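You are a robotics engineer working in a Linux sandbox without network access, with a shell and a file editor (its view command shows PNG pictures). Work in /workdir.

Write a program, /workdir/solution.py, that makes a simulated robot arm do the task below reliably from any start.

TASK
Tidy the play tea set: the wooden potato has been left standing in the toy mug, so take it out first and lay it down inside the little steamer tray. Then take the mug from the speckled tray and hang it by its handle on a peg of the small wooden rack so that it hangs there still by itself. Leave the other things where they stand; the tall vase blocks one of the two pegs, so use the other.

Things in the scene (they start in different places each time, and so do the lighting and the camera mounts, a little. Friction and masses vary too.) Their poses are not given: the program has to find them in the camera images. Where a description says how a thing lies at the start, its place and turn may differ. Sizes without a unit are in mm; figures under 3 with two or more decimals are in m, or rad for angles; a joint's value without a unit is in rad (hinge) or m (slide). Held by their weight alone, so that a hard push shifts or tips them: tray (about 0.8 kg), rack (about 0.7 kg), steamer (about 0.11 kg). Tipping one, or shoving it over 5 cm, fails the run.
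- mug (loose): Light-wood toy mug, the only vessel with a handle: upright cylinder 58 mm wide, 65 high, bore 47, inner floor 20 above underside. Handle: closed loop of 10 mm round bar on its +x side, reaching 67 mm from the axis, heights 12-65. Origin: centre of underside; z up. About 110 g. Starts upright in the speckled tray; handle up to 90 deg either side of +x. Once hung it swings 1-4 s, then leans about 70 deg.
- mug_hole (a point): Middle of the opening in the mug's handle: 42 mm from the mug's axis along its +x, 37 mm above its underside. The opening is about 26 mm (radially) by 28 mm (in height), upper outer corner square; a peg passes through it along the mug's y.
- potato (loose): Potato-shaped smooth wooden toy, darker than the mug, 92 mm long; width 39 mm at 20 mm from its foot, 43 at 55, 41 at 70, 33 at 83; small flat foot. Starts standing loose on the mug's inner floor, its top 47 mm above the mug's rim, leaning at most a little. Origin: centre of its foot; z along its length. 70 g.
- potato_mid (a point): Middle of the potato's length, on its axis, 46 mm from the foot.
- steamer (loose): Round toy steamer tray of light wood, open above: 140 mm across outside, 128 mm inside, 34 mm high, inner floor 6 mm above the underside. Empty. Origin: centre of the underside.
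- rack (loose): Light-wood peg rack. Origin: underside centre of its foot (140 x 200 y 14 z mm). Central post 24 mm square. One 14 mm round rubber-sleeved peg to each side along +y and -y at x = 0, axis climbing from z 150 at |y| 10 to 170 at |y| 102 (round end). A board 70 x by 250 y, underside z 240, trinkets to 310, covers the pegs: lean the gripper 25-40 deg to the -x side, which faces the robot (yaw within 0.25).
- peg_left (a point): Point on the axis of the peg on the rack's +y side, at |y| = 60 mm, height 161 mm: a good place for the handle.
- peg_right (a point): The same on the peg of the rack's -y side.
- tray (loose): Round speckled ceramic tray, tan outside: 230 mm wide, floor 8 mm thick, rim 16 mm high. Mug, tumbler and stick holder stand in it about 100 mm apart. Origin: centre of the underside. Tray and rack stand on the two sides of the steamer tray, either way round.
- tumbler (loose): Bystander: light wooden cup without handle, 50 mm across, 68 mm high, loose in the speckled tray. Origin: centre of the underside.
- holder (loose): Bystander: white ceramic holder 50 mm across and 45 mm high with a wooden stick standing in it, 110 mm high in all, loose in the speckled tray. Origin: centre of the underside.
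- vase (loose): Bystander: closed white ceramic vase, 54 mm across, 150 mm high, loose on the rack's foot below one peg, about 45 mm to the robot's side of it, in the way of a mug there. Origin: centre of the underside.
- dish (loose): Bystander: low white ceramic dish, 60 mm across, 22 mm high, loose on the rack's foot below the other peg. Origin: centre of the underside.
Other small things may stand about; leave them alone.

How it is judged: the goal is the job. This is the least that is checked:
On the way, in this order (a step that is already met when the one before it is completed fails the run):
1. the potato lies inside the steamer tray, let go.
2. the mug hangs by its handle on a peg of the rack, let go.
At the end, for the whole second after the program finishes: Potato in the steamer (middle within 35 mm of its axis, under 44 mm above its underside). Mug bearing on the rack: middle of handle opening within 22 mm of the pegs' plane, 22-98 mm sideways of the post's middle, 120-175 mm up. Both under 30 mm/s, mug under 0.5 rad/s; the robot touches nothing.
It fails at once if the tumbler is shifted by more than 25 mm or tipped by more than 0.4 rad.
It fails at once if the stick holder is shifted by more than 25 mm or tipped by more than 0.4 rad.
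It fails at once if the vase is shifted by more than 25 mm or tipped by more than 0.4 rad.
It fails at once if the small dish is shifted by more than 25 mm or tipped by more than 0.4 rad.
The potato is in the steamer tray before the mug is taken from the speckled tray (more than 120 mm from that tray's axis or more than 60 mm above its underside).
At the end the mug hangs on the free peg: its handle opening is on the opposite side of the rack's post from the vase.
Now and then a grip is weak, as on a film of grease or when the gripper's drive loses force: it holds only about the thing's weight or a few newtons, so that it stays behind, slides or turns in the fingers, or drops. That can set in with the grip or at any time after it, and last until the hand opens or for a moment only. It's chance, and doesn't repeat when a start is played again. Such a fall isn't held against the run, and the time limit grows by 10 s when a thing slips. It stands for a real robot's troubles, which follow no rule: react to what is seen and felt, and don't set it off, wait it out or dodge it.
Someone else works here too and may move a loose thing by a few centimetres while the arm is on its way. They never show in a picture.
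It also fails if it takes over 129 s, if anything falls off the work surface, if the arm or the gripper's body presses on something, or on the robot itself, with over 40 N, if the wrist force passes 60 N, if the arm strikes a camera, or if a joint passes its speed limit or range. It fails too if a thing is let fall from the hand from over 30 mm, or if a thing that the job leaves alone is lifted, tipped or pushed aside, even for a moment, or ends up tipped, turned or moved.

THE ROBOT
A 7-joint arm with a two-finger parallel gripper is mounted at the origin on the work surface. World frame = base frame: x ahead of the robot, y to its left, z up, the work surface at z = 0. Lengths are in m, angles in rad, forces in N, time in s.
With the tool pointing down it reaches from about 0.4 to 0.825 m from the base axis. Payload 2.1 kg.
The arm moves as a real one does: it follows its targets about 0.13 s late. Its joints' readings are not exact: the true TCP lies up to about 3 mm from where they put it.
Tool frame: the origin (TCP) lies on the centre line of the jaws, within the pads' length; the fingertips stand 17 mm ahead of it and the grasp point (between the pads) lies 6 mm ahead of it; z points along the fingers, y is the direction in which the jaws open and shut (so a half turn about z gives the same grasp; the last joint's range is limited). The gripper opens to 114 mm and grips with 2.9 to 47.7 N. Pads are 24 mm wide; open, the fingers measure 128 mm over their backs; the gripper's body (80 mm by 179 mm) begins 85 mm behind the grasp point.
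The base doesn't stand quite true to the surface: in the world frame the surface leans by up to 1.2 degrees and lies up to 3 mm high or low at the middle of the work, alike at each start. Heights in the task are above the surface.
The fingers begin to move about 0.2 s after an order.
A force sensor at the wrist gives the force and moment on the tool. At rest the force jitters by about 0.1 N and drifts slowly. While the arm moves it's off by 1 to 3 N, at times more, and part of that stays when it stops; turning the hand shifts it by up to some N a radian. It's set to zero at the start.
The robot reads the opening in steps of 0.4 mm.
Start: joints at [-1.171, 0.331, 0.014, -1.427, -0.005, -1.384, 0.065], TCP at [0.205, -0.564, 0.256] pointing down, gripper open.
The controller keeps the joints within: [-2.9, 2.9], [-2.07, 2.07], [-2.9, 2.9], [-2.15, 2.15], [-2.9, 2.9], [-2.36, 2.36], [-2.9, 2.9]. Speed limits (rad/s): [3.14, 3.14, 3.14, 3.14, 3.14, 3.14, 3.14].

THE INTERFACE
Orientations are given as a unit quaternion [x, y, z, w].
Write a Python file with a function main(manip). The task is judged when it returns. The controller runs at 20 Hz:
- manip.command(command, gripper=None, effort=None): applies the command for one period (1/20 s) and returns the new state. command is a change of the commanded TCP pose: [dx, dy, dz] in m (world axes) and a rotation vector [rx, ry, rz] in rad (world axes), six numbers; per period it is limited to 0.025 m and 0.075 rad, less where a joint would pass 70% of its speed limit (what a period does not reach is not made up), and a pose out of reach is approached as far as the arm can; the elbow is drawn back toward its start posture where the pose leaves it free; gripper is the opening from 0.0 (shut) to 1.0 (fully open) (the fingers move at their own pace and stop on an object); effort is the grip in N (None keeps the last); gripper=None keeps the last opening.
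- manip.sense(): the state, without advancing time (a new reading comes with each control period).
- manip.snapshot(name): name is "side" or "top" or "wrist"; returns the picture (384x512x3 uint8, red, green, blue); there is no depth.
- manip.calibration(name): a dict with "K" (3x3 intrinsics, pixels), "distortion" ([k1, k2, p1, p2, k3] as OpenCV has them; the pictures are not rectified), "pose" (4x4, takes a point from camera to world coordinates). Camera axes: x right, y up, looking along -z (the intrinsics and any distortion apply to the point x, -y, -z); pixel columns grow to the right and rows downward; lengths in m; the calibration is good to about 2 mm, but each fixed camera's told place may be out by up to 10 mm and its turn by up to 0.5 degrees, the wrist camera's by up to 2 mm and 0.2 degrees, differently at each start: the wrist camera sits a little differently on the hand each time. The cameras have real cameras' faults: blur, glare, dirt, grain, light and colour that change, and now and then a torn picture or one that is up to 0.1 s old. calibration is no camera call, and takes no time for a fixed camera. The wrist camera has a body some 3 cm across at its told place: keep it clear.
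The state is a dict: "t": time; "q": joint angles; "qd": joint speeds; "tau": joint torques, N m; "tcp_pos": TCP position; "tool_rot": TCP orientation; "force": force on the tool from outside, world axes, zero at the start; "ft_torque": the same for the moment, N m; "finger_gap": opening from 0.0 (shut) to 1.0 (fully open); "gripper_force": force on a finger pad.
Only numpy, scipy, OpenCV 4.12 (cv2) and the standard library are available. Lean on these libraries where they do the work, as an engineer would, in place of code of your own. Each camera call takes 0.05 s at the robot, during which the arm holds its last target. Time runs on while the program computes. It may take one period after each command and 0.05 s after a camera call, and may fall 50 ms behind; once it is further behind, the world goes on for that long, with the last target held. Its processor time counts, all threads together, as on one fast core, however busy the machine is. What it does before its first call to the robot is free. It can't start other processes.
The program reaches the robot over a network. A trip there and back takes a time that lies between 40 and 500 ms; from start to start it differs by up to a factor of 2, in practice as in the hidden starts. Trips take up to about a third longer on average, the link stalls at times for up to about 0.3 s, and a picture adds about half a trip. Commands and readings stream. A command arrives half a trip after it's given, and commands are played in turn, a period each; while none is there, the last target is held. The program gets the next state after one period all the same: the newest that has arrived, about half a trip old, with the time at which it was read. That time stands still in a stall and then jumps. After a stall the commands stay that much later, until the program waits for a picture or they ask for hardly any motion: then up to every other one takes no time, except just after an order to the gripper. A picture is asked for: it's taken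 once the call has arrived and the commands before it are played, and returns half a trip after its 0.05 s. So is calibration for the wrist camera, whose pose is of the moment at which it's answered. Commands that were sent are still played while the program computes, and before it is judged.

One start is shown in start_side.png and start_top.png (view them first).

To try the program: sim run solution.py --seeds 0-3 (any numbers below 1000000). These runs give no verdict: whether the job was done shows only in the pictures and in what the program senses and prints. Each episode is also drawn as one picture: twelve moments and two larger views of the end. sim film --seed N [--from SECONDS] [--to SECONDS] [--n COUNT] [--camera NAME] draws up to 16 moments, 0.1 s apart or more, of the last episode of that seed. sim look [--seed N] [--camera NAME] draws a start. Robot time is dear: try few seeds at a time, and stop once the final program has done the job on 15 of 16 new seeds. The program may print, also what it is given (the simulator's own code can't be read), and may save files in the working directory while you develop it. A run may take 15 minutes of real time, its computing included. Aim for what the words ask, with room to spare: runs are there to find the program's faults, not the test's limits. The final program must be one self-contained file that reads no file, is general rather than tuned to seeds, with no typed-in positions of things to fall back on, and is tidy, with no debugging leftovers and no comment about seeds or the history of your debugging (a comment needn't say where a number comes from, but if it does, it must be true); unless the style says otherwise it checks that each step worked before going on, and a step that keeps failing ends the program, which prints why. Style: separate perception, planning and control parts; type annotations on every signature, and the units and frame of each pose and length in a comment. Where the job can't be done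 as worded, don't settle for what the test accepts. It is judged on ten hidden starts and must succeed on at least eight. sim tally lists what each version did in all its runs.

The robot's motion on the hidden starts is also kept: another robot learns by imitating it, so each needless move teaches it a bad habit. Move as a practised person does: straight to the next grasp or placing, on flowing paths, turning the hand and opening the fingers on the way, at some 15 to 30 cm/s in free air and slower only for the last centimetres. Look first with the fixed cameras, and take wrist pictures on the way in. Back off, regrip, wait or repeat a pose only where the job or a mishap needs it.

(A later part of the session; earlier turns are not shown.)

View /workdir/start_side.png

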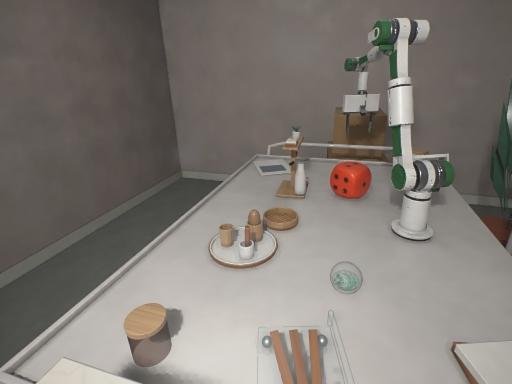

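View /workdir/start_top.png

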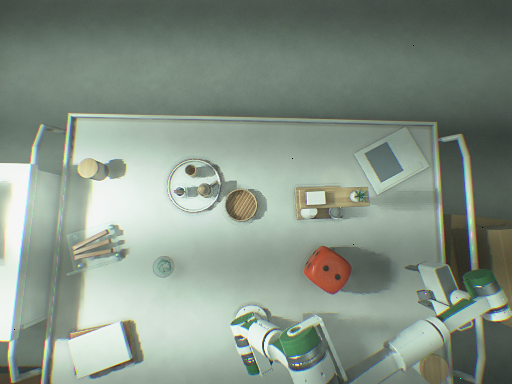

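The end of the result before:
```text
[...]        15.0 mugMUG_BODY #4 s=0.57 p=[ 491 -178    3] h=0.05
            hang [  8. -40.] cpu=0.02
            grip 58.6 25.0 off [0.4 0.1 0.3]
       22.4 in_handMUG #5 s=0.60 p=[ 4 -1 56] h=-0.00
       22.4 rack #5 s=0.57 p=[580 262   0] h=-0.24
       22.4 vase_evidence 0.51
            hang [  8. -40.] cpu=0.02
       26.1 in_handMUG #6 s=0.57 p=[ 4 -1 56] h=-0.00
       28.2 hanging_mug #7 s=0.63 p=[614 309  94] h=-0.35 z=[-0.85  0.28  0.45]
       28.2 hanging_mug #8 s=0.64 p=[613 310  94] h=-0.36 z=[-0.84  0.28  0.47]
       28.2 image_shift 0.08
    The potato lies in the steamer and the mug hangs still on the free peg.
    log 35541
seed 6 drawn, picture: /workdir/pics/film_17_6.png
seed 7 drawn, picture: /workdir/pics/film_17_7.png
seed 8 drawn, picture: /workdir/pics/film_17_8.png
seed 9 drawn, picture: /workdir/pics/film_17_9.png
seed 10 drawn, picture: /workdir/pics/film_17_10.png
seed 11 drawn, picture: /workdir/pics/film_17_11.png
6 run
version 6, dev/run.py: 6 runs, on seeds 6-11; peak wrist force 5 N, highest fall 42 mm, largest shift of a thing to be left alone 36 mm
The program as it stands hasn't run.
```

```bash
cd /workdir; ls; ls dev dev/parts; wc -l dev/parts/*; cat dev/parts/0_head.py dev/parts/1_percep.py
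```

```bash
cd /workdir; cat dev/parts/2_scene.py dev/parts/3_plan.py
```

```bash
cd /workdir; cat dev/parts/4_planjob.py dev/parts/5_control.py
```

```bash
cd /workdir; cat dev/parts/6_job.py; cat dev/harness.py dev/util.py dev/show.py dev/ed.py dev/t16.py
```

```text
dev
pics
start_side.png
start_top.png
dev:
a.png
b.png
build.sh
data
ed.py
harness.py
kin.py
parts
probe0.py
probe1.py
probe2.py
run.py
show.py
sol.py
t10.py
t11.py
t12.py
t13.py
t14.py
t15.py
t16.py
t17.py
t2.py
t3.py
t4.py
t5.py
t6.py
t7.py
t8.py
t9.py
t_plan.py
t_reg.py
t_top.py
t_top2.py
util.py
v0.py
v1.py
v2.py
v3.py
v4.py

dev/parts:
0_head.py
1_percep.py
2_scene.py
3_plan.py
4_planjob.py
5_control.py
6_job.py
  299 dev/parts/0_head.py
  253 dev/parts/1_percep.py
  261 dev/parts/2_scene.py
  279 dev/parts/3_plan.py
  185 dev/parts/4_planjob.py
  119 dev/parts/5_control.py
  317 dev/parts/6_job.py
 1713 total
"""Tidy the play tea set: lay the potato in the steamer, then hang the mug on the free peg.

Parts, in order: geometry and shapes, perception, planning, control, the job.

Units: lengths in m, angles in rad, times in s, forces in N, picture places in pixels.
A pose is a 4x4 matrix that takes points from a thing's own frame to the world frame (the
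robot's base frame), unless its comment names another frame. The hand's pose is that of the
tool frame: origin at the TCP, z along the fingers, y along the jaws, camera on the +x side.
"""
from __future__ import annotations

import itertools
from dataclasses import dataclass, field, replace
from functools import cached_property
from typing import Any, Callable, Iterable, Sequence

import cv2
import numpy as np
from scipy.ndimage import maximum_filter1d, uniform_filter1d, zoom
from scipy.spatial.transform import Rotation

Array = np.ndarray
cv2.setNumThreads(1)


class JobFailed(Exception):
    """The job can't go on; the message says why."""


class Mishap(Exception):
    """A step went wrong in a way that another try may put right."""


# ======================================================================================
# Geometry and shapes
# ======================================================================================

X, Y, Z = np.eye(3)

# The work surface in the world frame, z = a + b x + c y (m). It is the same at each start,
# and was measured by touching it with the fingertips at four places.
SURFACE = (0.0001, -0.0050, 0.0132)


def unit(v: Array) -> Array:
    return v / np.maximum(np.linalg.norm(v, axis=-1, keepdims=True), 1e-12)


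def wrap(angle: float) -> float:
    return float((angle + np.pi) % (2 * np.pi) - np.pi)


def shift(x: float, y: float, z: float) -> Array:
    """Pose of a pure translation (m)."""
    pose = np.eye(4)
    pose[:3, 3] = x, y, z
    return pose


def turn(rotvec: Array) -> Array:
    """Pose of a pure rotation (rotation vector, rad)."""
    pose = np.eye(4)
    pose[:3, :3] = Rotation.from_rotvec(rotvec).as_matrix()
    return pose


def apply(pose: Array, points: Array) -> Array:
    """Points (..., 3; m) taken through a pose."""
    return points @ pose[:3, :3].T + pose[:3, 3]


def inverse(pose: Array) -> Array:
    return np.linalg.inv(pose)


def heading(pose: Array) -> float:
    """World azimuth (rad) of a pose's x axis."""
    return float(np.arctan2(pose[1, 0], pose[0, 0]))


def surface_height(x: Any, y: Any) -> Any:
    """World z (m) of the work surface at world x, y (m; numbers or arrays)."""
    return SURFACE[0] + SURFACE[1] * x + SURFACE[2] * y


def standing(x: float, y: float, height: float = 0.0, yaw: float = 0.0) -> Array:
    """Pose of a thing upright at world x, y with its origin `height` above the surface."""
    lean = turn(np.array([SURFACE[2], -SURFACE[1], 0.0]))
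    return shift(x, y, surface_height(x, y) + height) @ lean @ turn(yaw * Z)


def no_points() -> Array:
    return np.zeros((0, 6))


def no_links() -> Array:
    return np.zeros((0, 2, 6))


@dataclass
class Shape:
    """A rigid thing in its own frame (m). Shapes add up to their union."""
    solids: list[Callable[[Array], Array]] = field(default_factory=list)  # signed distances
    skin: Array = field(default_factory=no_links)       # curved faces: links of a net
    creases: Array = field(default_factory=no_points)   # sharp edges: point, tangent
    wood: Array = field(default_factory=no_points)      # wood-coloured faces: point, normal
    pad: float = 0.0                                    # the solids count as grown by this much

    def __add__(self, other: Shape) -> Shape:
        return Shape(self.solids + other.solids, np.vstack([self.skin, other.skin]),
                     np.vstack([self.creases, other.creases]), np.vstack([self.wood, other.wood]))

    @cached_property
    def points(self) -> Array:
        """Points all over the shape's edges and curved faces."""
        return np.vstack([self.creases[:, :3], self.skin[:, 0, :3]])

    @cached_property
    def bounds(self) -> tuple[Array, Array]:
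        """Centre and half sides of the box round the shape."""
        low, high = self.points.min(axis=0), self.points.max(axis=0)
        return ((high + low) / 2).astype(np.float32), ((high - low) / 2 + self.pad).astype(np.float32)

    def distance(self, points: Array, limit: float = 0.05) -> Array:
        """Signed distance (m) of points in the shape's frame from its surface, `limit` at most."""
        centre, half = self.bounds
        inside = np.abs(points - centre) < half + limit
        near = inside[..., 0] & inside[..., 1] & inside[..., 2]
        distances = np.full(near.shape, limit, np.float32)
        if near.any():
            close = points[near]
            distances[near] = np.minimum(np.min([solid(close) for solid in self.solids], 0) - self.pad, limit)
        return distances


Placed = tuple[Shape, Array]  # a shape and its pose


def circle(radius: float, z: float, step: float = 0.004) -> Array:
    """Crease points of a circle about the z axis, `step` (m) apart."""
    a = np.linspace(0, 2 * np.pi, int(2 * np.pi * radius / step), endpoint=False)
    c, s = np.cos(a), np.sin(a)
    return np.column_stack([radius * c, radius * s, z + 0 * a, -s, c, 0 * a])


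def revolve(profile: Array, step: float, around: int) -> Array:
    """Net of points and normals on the face that an (r, z) polyline (m) sweeps about z."""
    along = np.r_[0, np.cumsum(np.linalg.norm(np.diff(profile, axis=0), axis=1))]
    at = np.linspace(0, along[-1], max(2, round(along[-1] / step) + 1))
    r, z = (np.interp(at, along, profile[:, k]) for k in (0, 1))
    normal = unit(np.column_stack([np.gradient(z), -np.gradient(r)]))
    a = np.linspace(0, 2 * np.pi, around, endpoint=False)[:, None]
    c, s = np.cos(a), np.sin(a)
    return np.stack([r * c, r * s, z + 0 * c, normal[:, 0] * c, normal[:, 0] * s,
                     normal[:, 1] + 0 * c], axis=-1)


def links(net: Array) -> Array:
    """All pairs of neighbours (n, 2, 6) in a net of points and normals from `revolve`."""
    around = np.stack([net, np.roll(net, 1, axis=0)], axis=2)
    along = np.stack([net[:, :-1], net[:, 1:]], axis=2)
    return np.vstack([around.reshape(-1, 2, 6), along.reshape(-1, 2, 6)])


def corner_distance(*excess: Array) -> Array:
    """Signed distance from a solid, given how far a point is beyond each of its square faces."""
    return (np.sqrt(sum(np.maximum(e, 0) ** 2 for e in excess))
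            + np.minimum(np.maximum.reduce(excess), 0))


def cup(radius: float, height: float, bore: float, floor: float, wooden: bool,
        step: float = 0.004, taper: float = 0.0) -> Shape:
    """Open vessel on z = 0: radius, height, inner radius, floor height, and by how much it is
    narrower at the bottom (all m)."""
    def solid(p: Array) -> Array:
        r, z = np.hypot(p[..., 0], p[..., 1]), p[..., 2]
        outer = corner_distance(r - radius + taper * (1 - z / height), np.abs(z - height / 2) - height / 2)
        return np.maximum(outer, np.minimum(bore - r, z - floor))

    wall = np.array([[radius - taper, 0.001], [radius, height - 0.001]])
    inside = np.array([[bore, height - 0.003], [bore - taper, floor], [bore / 3, floor]])
    wood = np.hstack([revolve(wall, 3 * step, 13), revolve(inside, 4 * step, 13)]).reshape(-1, 6)
    rims = [circle(radius - taper, 0, step), circle(radius, height, step), circle(bore, height, step)]
    return Shape([solid], links(revolve(wall, step, 32)), np.vstack(rims),
                 wood if wooden else no_points())


def lathe(profile: Sequence[tuple[float, float]], wooden: bool) -> Shape:
    """Closed round body from its (r, z) outline (m), bottom to top."""
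    outline = np.array(profile)
    low, high = outline[0, 1], outline[-1, 1]

    def solid(p: Array) -> Array:
        r, z = np.hypot(p[..., 0], p[..., 1]), p[..., 2]
        return corner_distance(r - np.interp(z, outline[:, 1], outline[:, 0]),
                               np.maximum(low - z, z - high))

    ends = np.vstack([circle(*outline[0]), circle(*outline[-1])])
    return Shape([solid], links(revolve(outline, 0.004, 32)), ends,
                 revolve(outline, 0.012, 11).reshape(-1, 6) if wooden else no_points())


def bar(start: Sequence[float], end: Sequence[float], radius: float, wooden: bool) -> Shape:
    """Round bar between two points (m), its far end rounded."""
    a, span = np.array(start), np.subtract(end, start)
    length = float(np.linalg.norm(span))

    def solid(p: Array) -> Array:
        along = np.clip((p - a) @ span / length ** 2, 0, 1)
        return np.linalg.norm(p - a - along[..., None] * span, axis=-1) - radius

    rotation = Rotation.align_vectors([span], [Z])[0].as_matrix()

    def moved(points: Array) -> Array:
        return np.concatenate([points[..., :3] @ rotation.T + a, points[..., 3:] @ rotation.T], -1)

    shaft = np.array([[radius, 0], [radius, length]])
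    arc = np.linspace(0, 1.5, 8)
    cap = np.column_stack([radius * np.cos(arc), length + radius * np.sin(arc)])
    skin = np.vstack([links(revolve(shaft, 0.002, 16)), links(revolve(cap, 0.002, 12))])
    return Shape([solid], moved(skin), no_points(),
                 moved(revolve(shaft, 0.004, 7)).reshape(-1, 6) if wooden else no_points())


def box(low: Sequence[float], high: Sequence[float], wooden: bool, step: float = 0.006) -> Shape:
    """Box between two corners (m), square to the axes."""
    centre, half = np.add(low, high) / 2, np.subtract(high, low) / 2

    def solid(p: Array) -> Array:
        return corner_distance(*np.moveaxis(np.abs(p - centre) - half, -1, 0))

    def spaced(axis: int, gap: float) -> Array:
        count = max(1, round(2 * half[axis] / gap))
        return ((np.arange(count) + 0.5) / count * 2 - 1) * half[axis]

    edges, faces = [], []
    for i, j, k in ((0, 1, 2), (1, 2, 0), (2, 0, 1)):
        ei, ej, ek = np.eye(3)[[i, j, k]]
        for sj, sk in itertools.product((-1, 1), repeat=2):
            corner = centre + sj * half[j] * ej + sk * half[k] * ek
            edges += [np.r_[corner + t * ei, ei] for t in spaced(i, step)]
        for si, u, v in itertools.product((-1, 1), spaced(j, 4 * step), spaced(k, 4 * step)):
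            faces.append(np.r_[centre + si * half[i] * ei + u * ej + v * ek, si * ei])
    return Shape([solid], no_links(), np.array(edges), np.array(faces) if wooden else no_points())


def padded(things: Iterable[Placed], pad: float) -> list[Placed]:
    """The things grown by `pad` (m) all round."""
    return [(replace(shape, pad=shape.pad + pad), pose) for shape, pose in things]


def fingers(opening: float) -> Shape:
    """Both fingers in the tool frame at an opening (m)."""
    inner, outer = opening / 2, opening / 2 + 0.008
    return (box((-0.012, inner, -0.079), (0.012, outer, 0.017), False, 0.012)
            + box((-0.012, -outer, -0.079), (0.012, -inner, 0.017), False, 0.012))


# The things, each in its own frame as the task describes it (m).
TRAY_FLOOR, STEAMER_FLOOR, MUG_FLOOR, RACK_FOOT = 0.008, 0.006, 0.020, 0.014
MUG_WIDTH, MUG_HEIGHT = 0.058, 0.065
POTATO_WIDTH = 0.043
GRASP_POINT = np.array([0.0, 0.0, 0.006])  # tool frame
MUG_HOLE = np.array([0.042, 0.0, 0.037])
POTATO_MID = np.array([0.0, 0.0, 0.046])
PEG_RADIUS, PEG_END = 0.007, 0.102
HANDLE_LINE = [(0.027, 0, 0.0595), (0.0605, 0, 0.0595), (0.062, 0, 0.031), (0.052, 0, 0.017),
               (0.027, 0, 0.017)]


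def peg_point(side: int, reach: float) -> Array:
    """Point of a peg's axis in the rack's frame (m): side +1 or -1 along y, at |y| = reach."""
    return np.array([0.0, side * reach, 0.150 + (reach - 0.010) * 0.020 / 0.092])


TRAY = cup(0.114, 0.016, 0.109, TRAY_FLOOR, False, 0.008)
STEAMER = cup(0.069, 0.034, 0.064, STEAMER_FLOOR, True, 0.006)
TUMBLER = cup(0.0245, 0.068, 0.0205, 0.008, True, taper=0.003)
HOLDER = cup(0.025, 0.045, 0.019, 0.006, False)
STICK = lathe([(0.015, 0.045), (0.021, 0.110)], False)  # the room that the leaning stick may take
DISH = cup(0.0295, 0.022, 0.0275, 0.004, False, taper=0.004)
VASE = lathe([(0.022, 0), (0.027, 0.02), (0.027, 0.09), (0.014, 0.13), (0.016, 0.15)], False)
POTATO = lathe([(0.008, 0), (0.0145, 0.006), (0.0195, 0.020), (0.0213, 0.038), (0.0215, 0.055),
                (0.0205, 0.070), (0.0165, 0.083), (0.012, 0.0895), (0.008, 0.092)], True)
HANDLE = sum((bar(a, b, 0.005, True) for a, b in zip(HANDLE_LINE, HANDLE_LINE[1:])), Shape())
MUG_BODY = cup(0.0285, MUG_HEIGHT, 0.0235, MUG_FLOOR, True)
FULL_MUG_BODY = MUG_BODY + lathe([(0.0212, MUG_HEIGHT), (0.0215, 0.075), (0.0205, 0.090),
                                  (0.0165, 0.103), (0.009, 0.112)], True)  # with the potato in it
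MUG = MUG_BODY + HANDLE
FULL_MUG = FULL_MUG_BODY + HANDLE
PEGS = sum((bar(peg_point(side, 0.010), peg_point(side, PEG_END), PEG_RADIUS, False)
            for side in (-1, 1)), Shape())
RACK_FRAME = (box((-0.069, -0.099, 0), (0.069, 0.099, RACK_FOOT), True)
              + box((-0.012, -0.012, RACK_FOOT), (0.012, 0.012, 0.240), True, 0.010)
              + box((-0.0345, -0.1245, 0.240), (0.0345, 0.1245, 0.252), True))
RACK = RACK_FRAME + PEGS
TRINKETS = box((-0.028, -0.120, 0.252), (0.028, 0.120, 0.310), False)  # the room that they take
RACK_BULK = RACK_FRAME + TRINKETS
HOLDER_BULK = HOLDER + STICK


# ======================================================================================
# Perception: known shapes are searched for in pictures, then fitted to the edges there
# ======================================================================================

DIRECTIONS = 8  # edge directions that the coarse search tells apart
HERE = np.zeros((1, 3))  # no offset


@dataclass
class Camera:
    matrix: Array      # 3x3 intrinsics, pixels
    distortion: Array  # as OpenCV has them
    pose: Array        # camera to world; the camera looks along its -z, y up

    def project(self, points: Array) -> Array:
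        """Places in the rectified picture (..., 2; pixels) of world points (..., 3; m)."""
        to_pixels = self.matrix @ np.diag([1.0, -1.0, -1.0]) @ inverse(self.pose)[:3]
        h = points @ to_pixels[:, :3].T + to_pixels[:, 3]
        return h[..., :2] / np.maximum(h[..., 2:], 1e-3)

    def at_height(self, pixels: Array, z: float) -> Array:
        """World points (n, 3; m) at height z that show at these places of the rectified picture."""
        rays = np.column_stack([pixels, np.ones(len(pixels))]) @ np.linalg.inv(self.matrix).T
        rays = rays * [1, -1, -1] @ self.pose[:3, :3].T
        return self.pose[:3, 3] + rays * (z - self.pose[2, 3]) / rays[:, 2:]


class View:
    """A rectified picture, as the maps that searching and fitting read."""

    def __init__(self, picture: Array, camera: Camera, despeckle: bool) -> None:
        self.camera = camera
        if despeckle:
            picture = cv2.medianBlur(picture, 3)
        self.picture = cv2.undistort(picture, camera.matrix, camera.distortion)
        rgb = cv2.GaussianBlur(self.picture.astype(np.float32), (0, 0), 0.7) + 6.0
        red, green, blue = cv2.split(rgb)
        total = red + green + blue
        # Wood is orange, whereas most of any picture is grey under the light of the day.
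        warmth = (red - blue) / total
        yellow = (green - blue) / total
        grey = warmth < np.percentile(warmth[::4, ::4], 40)
        warmth = np.minimum(warmth - np.median(warmth[grey]), 4 * (yellow - np.median(yellow[grey])))
        self.wood = np.clip((warmth - 0.025) / 0.045, 0, 1)
        self.colourful = (np.ptp(rgb, axis=2) > 0.2 * total) & (yellow < 0.25 * (red - blue) / total)
        self.shades = cv2.merge([np.log(total), 2.5 * np.clip(warmth, -0.05, 0.2)])
        self.dx = cv2.Sobel(self.shades, cv2.CV_32F, 1, 0, scale=1 / 8)
        self.dy = cv2.Sobel(self.shades, cv2.CV_32F, 0, 1, scale=1 / 8)
        grain = float(np.median((self.dx[::3, ::3] ** 2 + self.dy[::3, ::3] ** 2).sum(axis=2)))
        self.faint = 0.03 ** 2 + 6 * grain  # squared gradient of an edge that counts half
        self._edge_maps: dict[int, Array] = {}

    def edge_maps(self, slack: int) -> Array:
        """Per direction, how clear an edge (0..1) lies within `slack` pixels of each pixel."""
        if slack not in self._edge_maps:
            xx, yy, xy = (np.add(*cv2.split(product)) for product in
                          (self.dx * self.dx, self.dy * self.dy, self.dx * self.dy))
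            clarity = 1 / (xx + yy + self.faint)
            disc = cv2.getStructuringElement(cv2.MORPH_ELLIPSE, (2 * slack + 1,) * 2)
            maps = []
            for angle in np.arange(DIRECTIONS) * 2 * np.pi / DIRECTIONS:
                across = ((xx - yy) * float(np.cos(angle)) + 2 * xy * float(np.sin(angle))) * clarity
                near = cv2.dilate(np.maximum(across, 0) ** 2, disc)
                maps.append(cv2.blur(near, (slack // 2 * 2 + 1,) * 2))
            self._edge_maps[slack] = np.array(maps)
        return self._edge_maps[slack]

    def contains(self, pixels: Array, border: float = 3.0) -> Array:
        height, width = self.wood.shape
        u, v = pixels[..., 0], pixels[..., 1]
        return (u > border) & (u < width - 1 - border) & (v > border) & (v < height - 1 - border)

    def index(self, pixels: Array) -> tuple[Array, Array]:
        """Rows and columns of the nearest pixels."""
        height, width = self.wood.shape
        return (np.clip(pixels[..., 1] + 0.5, 0, height - 1).astype(int),
                np.clip(pixels[..., 0] + 0.5, 0, width - 1).astype(int))


def in_sight(points: Array, eye: Array, things: Iterable[Placed]) -> Array:
    """Which world points no thing hides from the world point `eye`."""
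    rays = eye - points
    length = np.linalg.norm(rays, axis=1, keepdims=True)
    steps = np.r_[np.arange(0.002, 0.03, 0.003), np.arange(0.03, min(length.max(), 0.34), 0.007)]
    samples = points[:, None] + (rays / length)[:, None] * np.minimum(steps, length)[..., None]
    clear = np.ones(len(points), bool)
    for shape, pose in things:
        local = apply(inverse(pose), samples[clear]).astype(np.float32)
        clear[clear] = shape.distance(local, 0.001).min(axis=1, initial=1.0) > -0.0004
    return clear


def thinned(rows: Array, count: int) -> Array:
    return rows[np.linspace(0, len(rows) - 1, min(count, len(rows))).astype(int)]


def outline(shape: Shape, pose: Array, camera: Camera, others: Sequence[Placed], count: int) -> Array:
    """Edges of a shape that a camera sees: points and tangents in the shape's frame."""
    eye = camera.pose[:3, 3]
    local_eye = apply(inverse(pose), eye)
    # A curved face ends, for the camera, where it turns from facing it to facing away.
    facing = np.sum((local_eye - shape.skin[..., :3]) * shape.skin[..., 3:], axis=2)
    turning = facing[:, 0] * facing[:, 1] < 0
    share = np.abs(facing[turning, ::-1])
    rim = np.einsum("nk,nkd->nd", share / share.sum(axis=1, keepdims=True), shape.skin[turning])
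    rim[:, 3:] = unit(np.cross(rim[:, 3:], local_eye - rim[:, :3]))
    edges = np.vstack([rim, shape.creases])
    # One point per little square of the picture, so that every stretch of edge weighs alike.
    pixels = camera.project(apply(pose, edges[:, :3]))
    near = np.all(np.abs(pixels - camera.matrix[:2, 2]) < 1.5 * camera.matrix[:2, 2], axis=1)
    edges, pixels = edges[near], pixels[near]
    if not len(edges):
        return edges
    cell = np.clip(np.ptp(pixels, axis=0).max() / 40, 1.0, 4.0)
    edges = edges[np.sort(np.unique(pixels // cell @ [1, 4096], return_index=True)[1])]
    edges = thinned(edges, 2 * count)
    return thinned(edges[in_sight(apply(pose, edges[:, :3]), eye, [(shape, pose), *others])], count)


def wood_spots(shape: Shape, pose: Array, eye: Array, others: Sequence[Placed], count: int) -> Array:
    """Points in the shape's frame that should look like wood from `eye`."""
    sight = unit(apply(inverse(pose), eye) - shape.wood[:, :3])
    spots = thinned(shape.wood[np.sum(sight * shape.wood[:, 3:], axis=1) > 0.3, :3], 2 * count)
    if len(spots):
        spots = spots[in_sight(apply(pose, spots), eye, [(shape, pose), *others])]
    return thinned(spots, count)


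def likeness(view: View, shape: Shape, pose: Array, offsets: Array, slack: int,
             others: Sequence[Placed] = (), count: int = 80) -> Array:
    """How well (0..1) a picture shows a shape at `pose` moved by each of `offsets` (world, m)."""
    camera = view.camera
    eye = camera.pose[:3, 3]
    edges = outline(shape, pose, camera, others, count)
    if len(edges) < 8:
        return np.zeros(len(offsets))
    points = apply(pose, edges[:, :3])
    along = camera.project(apply(pose, edges[:, :3] + 0.001 * edges[:, 3:])) - camera.project(points)
    direction = np.round(np.arctan2(along[:, 0], -along[:, 1]) / np.pi * DIRECTIONS).astype(int)

    def mean_over(sample: Callable[[Array, Array], Array], world: Array) -> Array:
        pixels = camera.project(world + offsets[:, None])
        seen = view.contains(pixels)
        total = np.sum(sample(*view.index(pixels)) * seen, axis=1)
        return total / np.maximum(seen.sum(axis=1), 0.5 * len(world))

    maps = view.edge_maps(slack)
    score = mean_over(lambda row, col: maps[direction % DIRECTIONS, row, col], points)
    spots = wood_spots(shape, pose, eye, others, count // 2)
    if len(spots):
        score *= 0.25 + 0.75 * mean_over(lambda row, col: view.wood[row, col], apply(pose, spots))
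    return score


def grid(reach_x: float, reach_y: float, step: float) -> Array:
    """World offsets (m) along the work surface that fill an ellipse with these half axes."""
    x, y = np.meshgrid(*(np.arange(-round(r / step), round(r / step) + 1) * step
                         for r in (reach_x, reach_y)))
    keep = (x / reach_x) ** 2 + (y / reach_y) ** 2 <= 1.1
    return np.column_stack([x[keep], y[keep], SURFACE[1] * x[keep] + SURFACE[2] * y[keep]])


def search(view: View, shape: Shape, poses: Sequence[Array], offsets: Array, slack: int,
           others: Sequence[Placed] = (), keep: int = 1, tile: float = 0.25) -> list[Array]:
    """The likeliest poses among `poses`, each tried at every one of `offsets` (world, m)."""
    if not len(offsets):
        return []
    # A thing's outline changes with the line of sight, so it is worked out anew for each `tile` (rad).
    distance = np.linalg.norm(view.camera.pose[:3, 3] - poses[0][:3, 3])
    tiles = np.round(offsets / (tile * distance)) @ [1, 100, 10000]
    found = []
    for number in np.unique(tiles):
        group = offsets[tiles == number]
        middle = group.mean(axis=0)
        for pose in poses:
            scores = likeness(view, shape, shift(*middle) @ pose, group - middle, slack, others)
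            best = int(np.argmax(scores))
            found.append((scores[best], shift(*group[best]) @ pose))
    return [pose for _, pose in sorted(found, key=lambda item: -item[0])[:keep]]


SURE, FAINT = 0.45, 0.3  # scores above which a find is trusted, and below which it is refused


@dataclass
class Sighting:
    pose: Array
    score: float  # likeness of the picture to the shape at that pose, 0..1


def best_of(sightings: Iterable[Sighting]) -> Sighting:
    return max(sightings, key=lambda sighting: sighting.score, default=Sighting(np.eye(4), 0.0))


def fit(view: View, shape: Shape, start: Array, spread: Sequence[float],
        others: Sequence[Placed] = (), capture: float = 6.0, pivot: Array = np.zeros(3),
        count: int = 220) -> Sighting:
    """Move a shape from `start` until its edges lie on the picture's edges.

    `spread` is how far the pose may be out: along (m) and about (rad) the shape's own axes
    through `pivot` (shape's frame, m). Edges are sought within `capture` pixels.
    """
    camera, scale = view.camera, np.array(spread)

    def pose_at(x: Array) -> Array:
        return start @ shift(*(pivot + x[:3] * scale[:3])) @ turn(x[3:] * scale[3:]) @ shift(*-pivot)

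    x = np.zeros(6)
    for widths in (np.geomspace(capture, 1.5, 6), np.geomspace(2.0, 0.9, 6)):
        pose = pose_at(x)
        edges = outline(shape, pose, camera, others, count)
        edges = edges[view.contains(camera.project(apply(pose, edges[:, :3])))]
        if len(edges) < 12:
            return Sighting(start, 0.0)
        pixels = camera.project(apply(pose, edges[:, :3]))
        along = unit(camera.project(apply(pose, edges[:, :3] + 0.001 * edges[:, 3:])) - pixels)
        normal = np.column_stack([-along[:, 1], along[:, 0]])
        jacobian = np.column_stack([
            np.sum((camera.project(apply(pose_at(x + d), edges[:, :3])) - pixels) * normal, axis=1)
            for d in 0.01 * np.eye(6)]) / 0.01
        # Edge strength along each point's normal, smoothed a little along the edge.
        reach = np.arange(-2.5 * widths[0] - 1, 2.5 * widths[0] + 1.01, 0.5)
        line = pixels[:, None] + normal[:, None] * reach[:, None]
        shades = sum(cv2.remap(view.shades, (line + side * along[:, None]).astype(np.float32), None,
                               cv2.INTER_LINEAR, borderMode=cv2.BORDER_REPLICATE)
                     for side in (-1, 0, 1)) / 3
        power = np.sum(np.gradient(shades, 0.5, axis=1) ** 2, axis=2)
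        crest = power / (np.maximum(cv2.dilate(power, np.ones((1, 7), np.uint8)), 1e-9))
        strength = power / (power + view.faint) * crest ** 3
        x0 = x.copy()
        for width in np.repeat(widths, 2):
            expected = jacobian @ (x - x0)
            pull = strength * np.exp(-0.5 * ((reach - expected[:, None]) / width) ** 2)
            mass = pull.sum(axis=1) + 1e-9
            weight = mass / (mass + 0.7) * 0.3 / width
            weighted = jacobian.T * weight
            x = np.linalg.solve(weighted @ jacobian + np.eye(6),
                                weighted @ (pull @ reach / mass + jacobian @ x0))
    pose = pose_at(x)
    return Sighting(pose, float(likeness(view, shape, pose, HERE, 1, others, count)[0]))


def best_fit(view: View, shape: Shape, starts: Iterable[Array], spread: Sequence[float],
             others: Sequence[Placed] = (), capture: float = 6.0,
             pivot: Array = np.zeros(3)) -> Sighting:
    return best_of(fit(view, shape, start, spread, others, capture, pivot) for start in starts)


# How far a thing that stands on a known level may be from a coarse find (m and rad, own axes).
ROUND_SPREAD = (0.01, 0.01, 0.0005, 0, 0, 0)
TURNED_SPREAD = (0.01, 0.01, 0.0005, 0, 0, 0.2)
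```

```text


WORK_CENTRE, WORK_REACH = (0.58, 0.0), (0.28, 0.55)  # world x, y (m): the part of the table in reach
LYING = shift(0, 0, POTATO_WIDTH / 2) @ turn(np.pi / 2 * Y) @ shift(*-POTATO_MID)  # potato on its side


@dataclass
class Scene:
    """Where the things are believed to be (world poses)."""
    tray: Array
    steamer: Array
    rack: Array
    mug: Array
    potato: Array
    tumbler: Array
    holder: Array
    free_side: int  # side of the rack (+1 or -1 along its y) whose peg the vase leaves free
    clutter: list[Placed]

    def things(self, *without: str) -> list[Placed]:
        """The things as shapes in the world, but for those named."""
        named = {"tray": [(TRAY, self.tray)], "steamer": [(STEAMER, self.steamer)],
                 "rack": [(RACK_BULK, self.rack), *ornaments(self.rack, self.free_side)],
                 "pegs": [(PEGS, self.rack)], "mug": [(MUG, self.mug)], "potato": [(POTATO, self.potato)],
                 "tumbler": [(TUMBLER, self.tumbler)], "holder": [(HOLDER_BULK, self.holder)],
                 "clutter": self.clutter}
        return [thing for name, things in named.items() if name not in without for thing in things]

    def correct(self, tray: Array) -> None:
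        """Take the top camera's error out of every pose, given the tray's true pose."""
        error = shift(*(tray - self.tray)[:3, 3])
        for name in ("tray", "steamer", "rack", "mug", "potato", "tumbler", "holder"):
            setattr(self, name, error @ getattr(self, name))

    def floor(self, points: Array) -> Array:
        """World z (m) of whatever a thing would rest on below world points (n, 3)."""
        def within(pose: Array, radius: float) -> Array:
            return np.linalg.norm(points[:, :2] - pose[:2, 3], axis=1) < radius

        on_foot = np.all(np.abs(apply(inverse(self.rack), points)[:, :2]) < [0.07, 0.10], axis=1)
        return surface_height(points[:, 0], points[:, 1]) + np.select(
            [within(self.tray, 0.11), within(self.steamer, 0.064), on_foot],
            [TRAY_FLOOR, STEAMER_FLOOR, RACK_FOOT])

    def places_round(self, centre: Array, radius: float, step: float) -> Array:
        """Offsets (world, m) from a point to the resting places round it."""
        offsets = grid(radius, radius, step)
        offsets[:, 2] = self.floor(centre + offsets) - centre[2]
        return offsets

    def move_mug(self, mug: Array) -> None:
        """Take a new pose for the mug. If that is the tumbler's place, the two were mixed up."""
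        if np.linalg.norm((mug - self.tumbler)[:3, 3]) < 0.035:
            self.tumbler = self.mug
        self.mug = mug

    def potato_in_mug(self) -> bool:
        foot = apply(inverse(self.mug), self.potato[:3, 3])
        return bool(np.linalg.norm(foot - MUG_FLOOR * Z) < 0.02 and self.potato[2, 2] > 0.9)

    def potato_lies_in_steamer(self) -> bool:
        middle = apply(inverse(self.steamer) @ self.potato, POTATO_MID)
        return bool(np.hypot(middle[0], middle[1]) < 0.034 and middle[2] < 0.038)


def ornaments(rack: Array, free_side: int) -> list[Placed]:
    """The vase and the dish on the rack's foot."""
    return [(VASE, rack @ shift(-0.042, -0.061 * free_side, RACK_FOOT)),
            (DISH, rack @ shift(-0.042, 0.056 * free_side, RACK_FOOT))]


def on_wood(view: View, point: Array, offsets: Array) -> Array:
    """Those offsets (world, m) that put a world point on wood colour in the picture."""
    pixels = view.camera.project(point + offsets)
    return offsets[view.contains(pixels) & (view.wood[view.index(pixels)] > 0.2)]


def turns_of(pose: Array, angles: Iterable[float]) -> list[Array]:
    return [pose @ turn(angle * Z) for angle in angles]


def vase_evidence(view: View, rack: Array, slack: int, others: Sequence[Placed] = ()) -> float:
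    """How much better the picture fits a free peg on the rack's +y side than on its -y side."""
    def support(side: int) -> float:
        return sum(float(likeness(view, shape, pose, grid(0.006, 0.006, 0.002), slack,
                                  [(RACK, rack), *others]).max())
                   for shape, pose in ornaments(rack, side))

    return support(1) - support(-1)


def find_clutter(top: View) -> list[Placed]:
    """Large, strongly coloured things on the table, each taken to be as high as it is wide."""
    clutter = []
    for contour in cv2.findContours(top.colourful.astype(np.uint8), cv2.RETR_EXTERNAL, cv2.CHAIN_APPROX_NONE)[0]:
        if cv2.contourArea(contour) > 300:
            points = top.camera.at_height(contour[:, 0], 0.08)[:, :2].astype(np.float32)
            (x, y), sides, angle = cv2.minAreaRect(points)
            if x > 0.15 and abs(y) < 0.7:  # the robot's own colours show outside these limits
                a, b = np.array(sides) / 2
                clutter.append((box((-a, -b, 0), (a, b, min(sides)), False, 0.02),
                                standing(x, y, yaw=np.radians(angle))))
    return clutter


def survey_steamer(top: View) -> Sighting:
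    centre = standing(*WORK_CENTRE)
    places = on_wood(top, centre[:3, 3], grid(*WORK_REACH, 0.006))
    return best_fit(top, STEAMER, search(top, STEAMER, [centre], places, 1), ROUND_SPREAD, capture=2)


def survey_tray_things(top: View, tray: Array) -> dict[str, Sighting]:
    """Mug, tumbler and holder in the top picture. The first two look alike, so they go as a pair."""
    floor, places = tray @ shift(0, 0, TRAY_FLOOR), grid(0.085, 0.085, 0.003)

    def beside(shape: Shape, *taken: Sighting) -> Sighting:
        apart = [np.linalg.norm(floor[:3, 3] + places - other.pose[:3, 3], axis=1) for other in taken]
        free = places[np.all(np.abs(np.array(apart) - 0.1) < 0.03, axis=0)]
        return best_fit(top, shape, search(top, shape, [floor], free, 0), ROUND_SPREAD, capture=1.5)

    pairs, left = [], on_wood(top, apply(floor, 0.1 * Z), places)
    for _ in range(2):
        starts = search(top, FULL_MUG, turns_of(floor, np.arange(-1.8, 1.81, 0.18)), left, 0, keep=2)
        mug = best_fit(top, FULL_MUG, starts, TURNED_SPREAD, capture=1.5)
        pairs.append((mug, beside(TUMBLER, mug)))
        left = left[np.linalg.norm(floor[:3, 3] + left - mug.pose[:3, 3], axis=1) > 0.05]
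    mug, tumbler = max(pairs, key=lambda pair: pair[0].score + pair[1].score)
    return {"mug": mug, "tumbler": tumbler, "holder": beside(HOLDER, mug, tumbler)}


def survey(top: View) -> tuple[Scene, float]:
    """Find everything in the top picture; also returns the lowest score of the main things."""
    centre, places = standing(*WORK_CENTRE), grid(*WORK_REACH, 0.007)
    tray = best_fit(top, TRAY, search(top, TRAY, [centre], places, 1), ROUND_SPREAD, capture=2)
    steamer = survey_steamer(top)
    for other, room in ((tray, 0.2), (steamer, 0.14)):
        places = places[np.linalg.norm(centre[:3, 3] + places - other.pose[:3, 3], axis=1) > room]
    starts = search(top, RACK_FRAME, turns_of(centre, np.arange(-0.27, 0.28, 0.09)),
                    on_wood(top, apply(centre, 0.25 * Z), places), 1, keep=3)
    found = {"tray": tray, "steamer": steamer, "rack": best_fit(top, RACK, starts, TURNED_SPREAD, capture=2),
             **survey_tray_things(top, tray.pose)}
    scene = Scene(potato=found["mug"].pose @ shift(0, 0, MUG_FLOOR), clutter=find_clutter(top), free_side=1,
                  **{name: sighting.pose for name, sighting in found.items()})
    return scene, min(found[name].score for name in ("tray", "steamer", "rack", "mug"))


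def side_vase_evidence(side: View, scene: Scene, error: float = 0.035) -> float:
    """`vase_evidence` from the side camera, whose aim may be out by `error` (m) at the rack."""
    across = grid(error, error, 0.003)[:, :2] @ side.camera.pose[:3, :2].T
    return vase_evidence(side, search(side, RACK, [scene.rack], across, 0, tile=1.0)[0], 0)


def find_round(view: View, shape: Shape, near: Array, radius: float, others: Sequence[Placed]) -> Sighting:
    """Find an upright round thing within `radius` (m) of a pose, in a wrist picture."""
    starts = search(view, shape, [near], grid(radius, radius, 0.003), 3, others, keep=1 + (radius > 0.02))
    return best_fit(view, shape, starts, ROUND_SPREAD, others, capture=4)


def find_mug(view: View, scene: Scene, body: Shape, centre: Array, radius: float,
             others: Sequence[Placed]) -> Sighting:
    """Find the upright mug within `radius` (m) of a world point: first its body, then its handle."""
    near = standing(*centre[:2], yaw=heading(scene.mug))
    places = on_wood(view, apply(near, 0.05 * Z), scene.places_round(near[:3, 3], radius, 0.003))
    sightings = []
    for start in search(view, body, [near], places, 3, others, keep=4):
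        upright = fit(view, body, start, ROUND_SPREAD, others, capture=4).pose
        for angles in (np.arange(-0.2, 0.21, 0.1), np.arange(-np.pi, np.pi, 0.1)):
            hiding = [(body, upright), *others]
            turned = search(view, HANDLE, turns_of(upright, angles), HERE, 3, hiding)[0]
            whole = fit(view, body + HANDLE, turned, TURNED_SPREAD, others, capture=3)
            handle = likeness(view, HANDLE, whole.pose, HERE, 2, hiding)[0]
            sightings.append(Sighting(whole.pose, min(whole.score, handle + 0.1)))
            if sightings[-1].score > SURE:
                return sightings[-1]
    return best_of(sightings)


def find_potato_in_mug(view: View, mug: Array, others: Sequence[Placed]) -> Sighting:
    """The potato stands on the mug's floor, but may lean."""
    return fit(view, POTATO, mug @ shift(0, 0, MUG_FLOOR), (0.001, 0.001, 0.0005, 0.03, 0.03, 0),
               [(MUG, mug), *others], capture=4)


def find_loose_potato(view: View, scene: Scene, centre: Array, radius: float, others: Sequence[Placed],
                      yaws: Iterable[float] = np.arange(0, np.pi, np.pi / 12)) -> Sighting:
    """Find the potato, lying or standing, within `radius` (m) of a world point."""
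    near = standing(*centre[:2])
    pixel = np.linalg.norm(view.camera.pose[:3, 3] - near[:3, 3]) / view.camera.matrix[0, 0]  # m
    slack = 4 if pixel < 0.002 else 1
    places = scene.places_round(near[:3, 3], radius, max(slack * pixel, 0.002))
    for shape, pose in scene.things("potato", "tray", "steamer"):
        places = places[shape.distance(apply(inverse(pose), apply(near, 0.02 * Z) + places)) > 0.012]
    places = on_wood(view, apply(near, 0.025 * Z), places)
    hiding = [(STEAMER, scene.steamer), *others]
    starts = [*search(view, POTATO, [pose @ LYING for pose in turns_of(near, yaws)], places, slack, hiding, 5),
              *search(view, POTATO, [near], places, slack, hiding)]
    # Lying, the potato's own x axis points down; it may rest a little tilted on a rim.
    return best_of(fit(view, POTATO, start, (0.002, 0.01, 0.01, 0.2, 0.05, 0) if start[2, 2] < 0.7
                       else ROUND_SPREAD, hiding, slack + 1, POTATO_MID) for start in starts)


def find_in_hand(view: View, shape: Shape, hand: Array, held: Array, others: Sequence[Placed]) -> Sighting:
    """Find a held thing, expected at `held`; that pose and the one found are in the tool frame.

    The thing's own y axis lies along the jaws. Between the pads it can turn about that axis and
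    slide square to it.
    """
    start, pivot = hand @ held, apply(inverse(held), GRASP_POINT)
    found = fit(view, shape, start, (0.002, 0.002, 0.001, 0.01, 0.03, 0.05), others, 8, pivot)
    if found.score < SURE:
        slides = grid(0.027, 0.027, 0.003)[:, :2] @ hand[:3, [0, 2]].T
        turned = [start @ shift(*pivot) @ turn(angle * Y) @ shift(*-pivot) for angle in np.arange(-1.8, 1.81, 0.2)]
        starts = search(view, shape, turned, slides, 6, others, keep=4, tile=1.0)
        slipped = best_fit(view, shape, starts, (0.008, 0.002, 0.008, 0.01, 0.2, 0.05), others, 10, pivot)
        if slipped.score > found.score + 0.1:
            found = slipped
    return Sighting(inverse(hand) @ found.pose, found.score)


def find_rack(view: View, scene: Scene, others: Sequence[Placed]) -> Sighting:
    """Find the rack near where it was, in a wrist picture; the score also needs the pegs to show."""
    sightings = []
    for radius, angles in ((0.015, (0.0,)), (0.05, (-0.08, 0.0, 0.08))):
        starts = search(view, RACK, turns_of(scene.rack, angles), grid(radius, radius, 0.0025), 4, others, 2)
        whole = best_fit(view, RACK, starts, (0.01, 0.01, 0.001, 0.002, 0.002, 0.05), others)
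        pegs = likeness(view, PEGS, whole.pose, HERE, 2, [(RACK_FRAME, whole.pose), *others])[0]
        sightings.append(Sighting(whole.pose, min(whole.score + 0.1, pegs)))
        if sightings[-1].score > SURE:
            break
    return best_of(sightings)


def find_hanging_mug(view: View, scene: Scene, others: Sequence[Placed]) -> Sighting:
    """Find the mug as it hangs on the free peg, by the upper outer corner of its handle."""
    corner = np.array([0.0495, 0.0, 0.048])  # mug frame: where the peg's axis then passes
    seat = scene.rack @ shift(*peg_point(scene.free_side, 0.065))
    poses = [seat @ turn(twist * Z) @ turn(-lean * Y) @ shift(*-corner)
             for lean in np.radians([62, 74]) for twist in (-0.2, 0.0, 0.2)]
    along = np.array([peg_point(scene.free_side, reach) for reach in np.arange(0.035, 0.1, 0.002)])
    hiding = [(RACK, scene.rack), *others]
    starts = search(view, MUG, poses, apply(scene.rack, along) - seat[:3, 3], 4, hiding, keep=3, tile=1.0)
    return best_fit(view, MUG, starts, (0.002, 0.006, 0.002, 0.15, 0.15, 0.15), hiding, 6, corner)


def peg_through_handle(scene: Scene, mug: Array) -> bool:
    """Whether the free peg passes through the handle's opening of a mug at this pose."""
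    root, end = apply(inverse(mug) @ scene.rack, np.array([peg_point(scene.free_side, r) for r in (0.02, 0.098)]))
    if root[1] * end[1] >= 0:
        return False
    crossing = root + (end - root) * root[1] / (root[1] - end[1])
    return bool(np.abs(crossing - MUG_HOLE).max() < 0.016)


def image_shift(first: View, second: View, shape: Shape, pose: Array) -> float:
    """How far (pixels) a thing at `pose` moved between two pictures from the same place."""
    rows, columns = second.index(second.camera.project(apply(pose, shape.points)))
    patch = np.s_[rows.min():rows.max() + 1, columns.min():columns.max() + 1]
    a, b = (cv2.normalize(view.shades[patch][..., 0], None, 0, 255, cv2.NORM_MINMAX, cv2.CV_8U)
            for view in (first, second))
    flow = cv2.calcOpticalFlowFarneback(a, b, None, 0.5, 3, 21, 3, 5, 1.1, 0)
    return float(np.median(np.linalg.norm(flow[rows - rows.min(), columns - columns.min()], axis=1)))


# ======================================================================================
# Planning: hand paths that the arm can reach and that keep clear of the things
# ======================================================================================

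PERIOD = 0.05
FULL_OPENING = 0.114
CAMERA_PLACE = np.array([0.083, -0.025, -0.162])  # tool frame, for keeping it clear
FAST, BRISK, SLOW = 0.27, 0.14, 0.055       # m/s: free air, near things, the last centimetres
TURN_RATE, JOINT_RATE = 1.15, 1.5           # rad/s of the hand and of any joint


def attitude(yaw: float, lean: float, roll: float = 0.0) -> Array:
    """Hand pose at the world origin, fingers down and tool x at azimuth `yaw`, then leant
    by `lean` (positive: fingertips toward that azimuth) and rolled about it (all rad)."""
    return poses_of(np.array([[0, 0, 0, yaw, roll, -lean]]))[0]


def poses_of(rows: Array) -> Array:
    """Hand poses from rows of world x, y, z (m) and Z-X-Y Euler angles from fingers-down (rad)."""
    poses = np.tile(np.eye(4), (len(rows), 1, 1))
    poses[:, :3, :3] = Rotation.from_euler("ZXY", rows[:, 3:]).as_matrix() * [1, -1, -1]
    poses[:, :3, 3] = rows[:, :3]
    return poses


def rows_of(poses: Array) -> Array:
    return np.hstack([poses[:, :3, 3], Rotation.from_matrix(poses[:, :3, :3] * [1, -1, -1]).as_euler("ZXY")])


def row_of(pose: Array) -> Array:
    return rows_of(pose[None])[0]


def putting(hand: Array, point: Array, place: Array) -> Array:
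    """The hand pose, turned like `hand`, that has a tool-frame `point` at the world `place`."""
    return shift(*(place - apply(hand, point))) @ hand


def raised(hand: Array, up: float, back: float = 0.0) -> Array:
    """The hand pose moved `up` along world z and `back` along the fingers (m)."""
    return shift(0, 0, up) @ hand @ shift(0, 0, -back)


START_JOINTS = np.array([-1.171, 0.331, 0.014, -1.427, -0.005, -1.384, 0.065])
# The arm, fitted to its own readings: each joint's axis and place (m) in the frame of the one
# before, and the TCP's place in the last.
AXES = np.array([Z, Y, Z, -Y, Z, -Y, Z])
LINKS = np.array([(0, 0, 0), (0, 0.0664, 0.2136), (0, 0, 0), (0, -0.0674, 0.475), (0, 0, 0),
                  (0, -0.036, 0.4516), (0, 0, 0), (0, 0, 0.3232)])
POSTURE_PULL = 0.025 * np.array([0, 1, 1, 1, 1, 1, 0])  # per period, of the way back to the start


def forward(q: Array) -> tuple[Array, Array]:
    """The hand's pose at joint angles (rad), and the 6x7 Jacobian there (world axes)."""
    rotation, place, axes, places = np.eye(3), np.zeros(3), [], []
    for link, axis, angle in zip(LINKS, AXES, q):
        place = place + rotation @ link
        axes.append(rotation @ axis)
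        places.append(place)
        rotation = rotation @ cv2.Rodrigues(axis * angle)[0]
    hand = shift(*(place + rotation @ LINKS[7]))
    hand[:3, :3] = rotation * [-1, -1, 1]
    return hand, np.hstack([np.cross(axes, hand[:3, 3] - places), axes]).T


def twist(start: Array, end: Array) -> Array:
    """The shift (m) and rotation vector (rad), in world axes, from one pose to another."""
    return np.r_[end[:3, 3] - start[:3, 3], Rotation.from_matrix(end[:3, :3] @ start[:3, :3].T).as_rotvec()]


def joint_speeds(q: Array, hands: Array) -> Array:
    """The fastest joint's speed (rad/s) at each pose after the first, as the controller would
    drive the arm from joint angles `q`: least joint motion, and a pull toward the start posture."""
    speeds = []
    for hand in hands:
        pose, jacobian = forward(q)
        pull = POSTURE_PULL * (START_JOINTS - q)
        step = pull + np.linalg.lstsq(jacobian, twist(pose, hand) - jacobian @ pull, rcond=1e-3)[0]
        speeds.append(np.abs(step).max() / PERIOD)
        q = q + step
    return np.array(speeds[1:])


def joint_angles(hands: Array) -> Array:
    """Joint angles (n, 7; rad) for hand poses, with the elbow up and joint 3 at zero."""
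    shoulder, upper_arm, forearm, tool = LINKS[[1, 3, 5, 7], 2]
    wrist_offset = -LINKS[5, 1]

    def angle_about(axis: Array, first: Array, second: Array) -> Array:
        return np.arctan2(np.sum(np.cross(first, second) * axis, 1), np.sum(first * second, 1))

    fingers = hands[:, :3, 2]
    wrist_axis = np.zeros_like(fingers)
    for _ in range(4):
        x, y, z = (hands[:, :3, 3] - tool * fingers + wrist_offset * wrist_axis - shoulder * Z).T
        q1, span = np.arctan2(y, x), np.sqrt(x * x + y * y + z * z)
        bend = np.arccos(np.clip((span ** 2 - upper_arm ** 2 - forearm ** 2)
                                 / (2 * upper_arm * forearm), -1, 1))
        q2 = np.arccos(z / span) - np.arctan2(forearm * np.sin(bend), upper_arm + forearm * np.cos(bend))
        out, up = np.sin(q2 + bend), np.cos(q2 + bend)
        fore = np.column_stack([out * np.cos(q1), out * np.sin(q1), up])
        wrist_axis = unit(np.cross(fore, fingers))
    elbow_axis = np.column_stack([-np.sin(q1), np.cos(q1), 0 * q1])
    return np.column_stack([q1, q2, 0 * q1, -bend, angle_about(fore, elbow_axis, wrist_axis),
                            -angle_about(wrist_axis, fore, fingers),
                            angle_about(fingers, wrist_axis, -hands[:, :3, 1])])


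def reach_margin(hands: Array) -> Array:
    """For each hand pose, how far (rad) the joints are inside their ranges and from straight."""
    q = np.abs(joint_angles(hands))
    return np.minimum(np.min([2.8, 2.0, 1.0, 2.135, 2.8, 2.3, 2.8] - q, axis=1),
                      np.min(q[:, [3, 5]] - [0.4, 0.3], axis=1))


def ball(centre: Array, radius: float) -> Array:
    directions = np.array([d for d in itertools.product((-1.0, 0.0, 1.0), repeat=3) if any(d)])
    return centre + radius * unit(directions)


def spaced_out(points: Array, cell: float) -> Array:
    """One point for each cube of side `cell` (m)."""
    return points[np.unique(np.floor(points / cell) @ [1, 1000, 1000000], return_index=True)[1]]


GRIPPER_BODY = box((-0.040, -0.0895, -0.170), (0.040, 0.0895, -0.079), True, 0.008)
HAND_POINTS = np.vstack([  # tool frame: the body's edges and faces, camera, last link, wrist joint
    GRIPPER_BODY.points, GRIPPER_BODY.wood[:, :3],
    ball(CAMERA_PLACE, 0.020), ball(-0.215 * Z, 0.050), ball(-0.323 * Z, 0.095)])

Leg = tuple[Array, float]  # the hand pose to go to, and the speed (m/s) on the way there


def row_time(step: Array, speed: float = FAST) -> Any:
    """Time (s) that changes of the hand's row (..., 6) take."""
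    return np.maximum(np.linalg.norm(step[..., :3], axis=-1) / speed,
                      np.linalg.norm(step[..., 3:], axis=-1) / TURN_RATE)


def travel_time(start: Array, end: Array) -> float:
    return float(row_time(row_of(end) - row_of(start)))


def between(start: Array, end: Array, count: int) -> Array:
    return poses_of(np.linspace(row_of(start), row_of(end), count))


def trajectory(start: Array, legs: Sequence[Leg]) -> Array:
    """Hand poses, one a period, along straight legs with rounded corners and soft ends."""
    corners = rows_of(np.array([start, *(end for end, _ in legs)]))
    rows = np.vstack([corners[0], *(np.linspace(a, b, 9)[1:] for a, b in zip(corners, corners[1:]))])
    steps = np.maximum(row_time(np.diff(rows, axis=0), np.repeat([speed for _, speed in legs], 8)),
                       np.abs(np.diff(joint_angles(poses_of(rows)), axis=0)).max(axis=1) / JOINT_RATE)
    times = np.r_[0, np.cumsum(steps + 1e-6)]
    ticks = np.arange(-4, np.ceil(times[-1] / PERIOD) + 5) * PERIOD
    samples = np.column_stack([np.interp(ticks, times, column) for column in rows.T])
    for width in (7, 3):
        samples = uniform_filter1d(samples, width, axis=0, mode="nearest")
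    return poses_of(samples[1:])


def paced(q: Array, start: Array, hands: Array) -> Array:
    """The poses, slowed down wherever the controller would drop motion to spare a joint."""
    rows = rows_of(np.array([start, *hands]))
    for _ in range(4):
        speeds = joint_speeds(q, poses_of(rows))
        if speeds.max() < 1.15 * JOINT_RATE:
            break
        stretch = uniform_filter1d(maximum_filter1d(np.clip(speeds / JOINT_RATE, 1, 1.6), 17), 9)
        times = np.r_[0, np.cumsum(stretch)]
        ticks = np.linspace(0, times[-1], int(np.ceil(times[-1])) + 1)
        rows = np.column_stack([np.interp(ticks, times, column) for column in rows.T])
    return poses_of(rows[1:])


def cheapest_bend(costs: Array, ups: Array, outs: Array) -> Array:
    """The (up, out) offset (m) at each station of a path that starts and ends at zero offset and
    has the least sum of `costs` (station, up, out) and squared steps; by dynamic programming."""
    up_steps, out_steps = ((values[:, None] - values) ** 2 for values in (ups, outs))
    totals = [ups[:, None] ** 2 + outs ** 2 + costs[0]]
    for cost in costs[1:]:
        spread = np.min(totals[-1][None] + up_steps[..., None], axis=1)
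        totals.append(np.min(spread[:, None] + out_steps, axis=2) + cost)
    path = [(0.0, 0.0)]
    for total in reversed(totals):
        i, j = np.unravel_index(np.argmin(total + (ups[:, None] - path[-1][0]) ** 2
                                          + (outs - path[-1][1]) ** 2), total.shape)
        path.append((ups[i], outs[j]))
    return np.array([*path, (0.0, 0.0)])[::-1]


class Room:
    """What the hand has to keep clear of, with its fingers at `opening` (m) and maybe a `load`
    (a held shape and its pose in the tool frame)."""

    def __init__(self, things: Sequence[Placed], opening: float, load: Placed | None = None) -> None:
        self.things = things
        carried = [] if load is None else [spaced_out(apply(load[1], load[0].points), 0.005)]
        self.points = np.vstack([HAND_POINTS, fingers(opening).points, *carried])  # tool frame
        self.few_points = spaced_out(self.points, 0.025)

    def gaps(self, hands: Array, points: Array) -> Array:
        """For each hand pose, the least distance (m) from tool-frame points to things and table."""
        world = (points @ hands[:, :3, :3].transpose(0, 2, 1) + hands[:, None, :3, 3]).astype(np.float32)
        gaps = world[..., 2] - surface_height(world[..., 0], world[..., 1])
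        for shape, pose in self.things:
            centre, half = shape.bounds
            extent = (np.abs(pose[:3, :3]) @ half + 0.05).astype(np.float32)
            inside = np.abs(world - apply(pose, centre).astype(np.float32)) < extent
            near = inside[..., 0] & inside[..., 1] & inside[..., 2]
            gaps[near] = np.minimum(gaps[near], shape.distance(apply(inverse(pose), world[near])))
        return np.minimum(gaps.min(axis=1), 0.05)

    def gap(self, hands: Iterable[Array]) -> float:
        """Least clearance (m) over some hand poses; -1 if one is out of reach."""
        hands = np.array(list(hands))
        return float(self.gaps(hands, self.points).min()) if reach_margin(hands).min() >= 0 else -1.0

    def lift_and_route(self, start: Array, least: float, end: Array) -> list[Leg]:
        """Legs that rise by `least` (m), or until there is room to move off, and then go to `end`."""
        toward = shift(*(0.04 * unit((end - start)[:3, 3] * [1, 1, 0])))
        heights = np.arange(least, 0.14, 0.02)
        lifted = next((hand for hand in (raised(start, height) for height in heights)
                       if self.gap([hand, toward @ hand]) > 0.022), raised(start, heights[-1]))
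        return [(raised(start, least - 0.005), BRISK), (lifted, FAST), *self.route(lifted, end)]

    def route(self, start: Array, end: Array, margin: float = 0.03, speed: float = FAST) -> list[Leg]:
        """Legs through free air that keep about `margin` (m) clear, or what the ends allow:
        straight if there is room, else bent over or round the things."""
        first, last = row_of(start), row_of(end)
        at_ends = self.gaps(np.array([start, end]), self.points)

        def lack(rows: Array, gaps: Array, extra: float) -> Array:
            from_ends = [gap + 0.05 * row_time(rows - row) for gap, row in zip(at_ends, (first, last))]
            return np.minimum(margin, np.minimum(*from_ends)) + extra - gaps

        def judged(legs: list[Leg]) -> tuple[list[Leg], float]:
            hands = trajectory(start, legs)[::2]
            if reach_margin(hands).min() < min(0.0, reach_margin(start[None])[0] - 0.005):
                return legs, -1.0
            return legs, -float(lack(rows_of(hands), self.gaps(hands, self.points), 0.0).max())

        def candidates() -> Iterable[tuple[list[Leg], float]]:
            yield judged([(end, speed)])
            share = np.linspace(0, 1, int(row_time(last - first) / 0.13) + 5)
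            outward = unit((first + last)[:3] * [1, 1, 0])
            ups, outs = np.linspace(0, 0.24, 49), np.linspace(-0.16, 0.16, 65)
            lattice = np.zeros((7, 9, 6))
            lattice[..., :3] = ups[::8, None, None] * Z + outs[::8, None] * outward
            # Near the base only an upright hand is in reach, so the lean may have to come late.
            for lateness in (1, 2.5, 0.5):
                line = first + np.outer(share, last - first)
                line[:, 4:] = first[4:] + np.outer(share ** lateness, (last - first)[4:])
                nodes = (line[1:-1, None, None] + lattice).reshape(-1, 6)
                hands = poses_of(nodes)
                gaps, overreach = self.gaps(hands, self.few_points), 0.4 * (0.02 - reach_margin(hands))
                for extra in (0.0, 0.008, 0.016):  # rounding the corners uses up some clearance
                    coarse = np.maximum(lack(nodes, gaps, extra), overreach).reshape(-1, 7, 9)
                    costs = 60 * np.maximum(zoom(coarse, (1, 49 / 7, 65 / 9), order=1), 0) ** 2
                    bend = cheapest_bend(costs, ups, outs)
                    rows = line + np.hstack([bend[:, :1] * Z + bend[:, 1:] * outward, 0 * line[:, 3:]])
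                    yield judged([(hand, speed) for hand in poses_of(rows[1:])])

        return first_clear(candidates(), -0.2 * margin, -0.5 * margin, "no free path for the arm")


def first_clear(candidates: Iterable[tuple[Any, float]], wanted: float, least: float, why: str) -> Any:
    """The first candidate with the wanted clearance (m), else the clearest if it has the least."""
    best, best_gap = None, least
    for candidate, gap in candidates:
        if gap >= wanted:
            return candidate
        if gap > best_gap:
            best, best_gap = candidate, gap
    if best is None:
        raise JobFailed(why)
    return best
```

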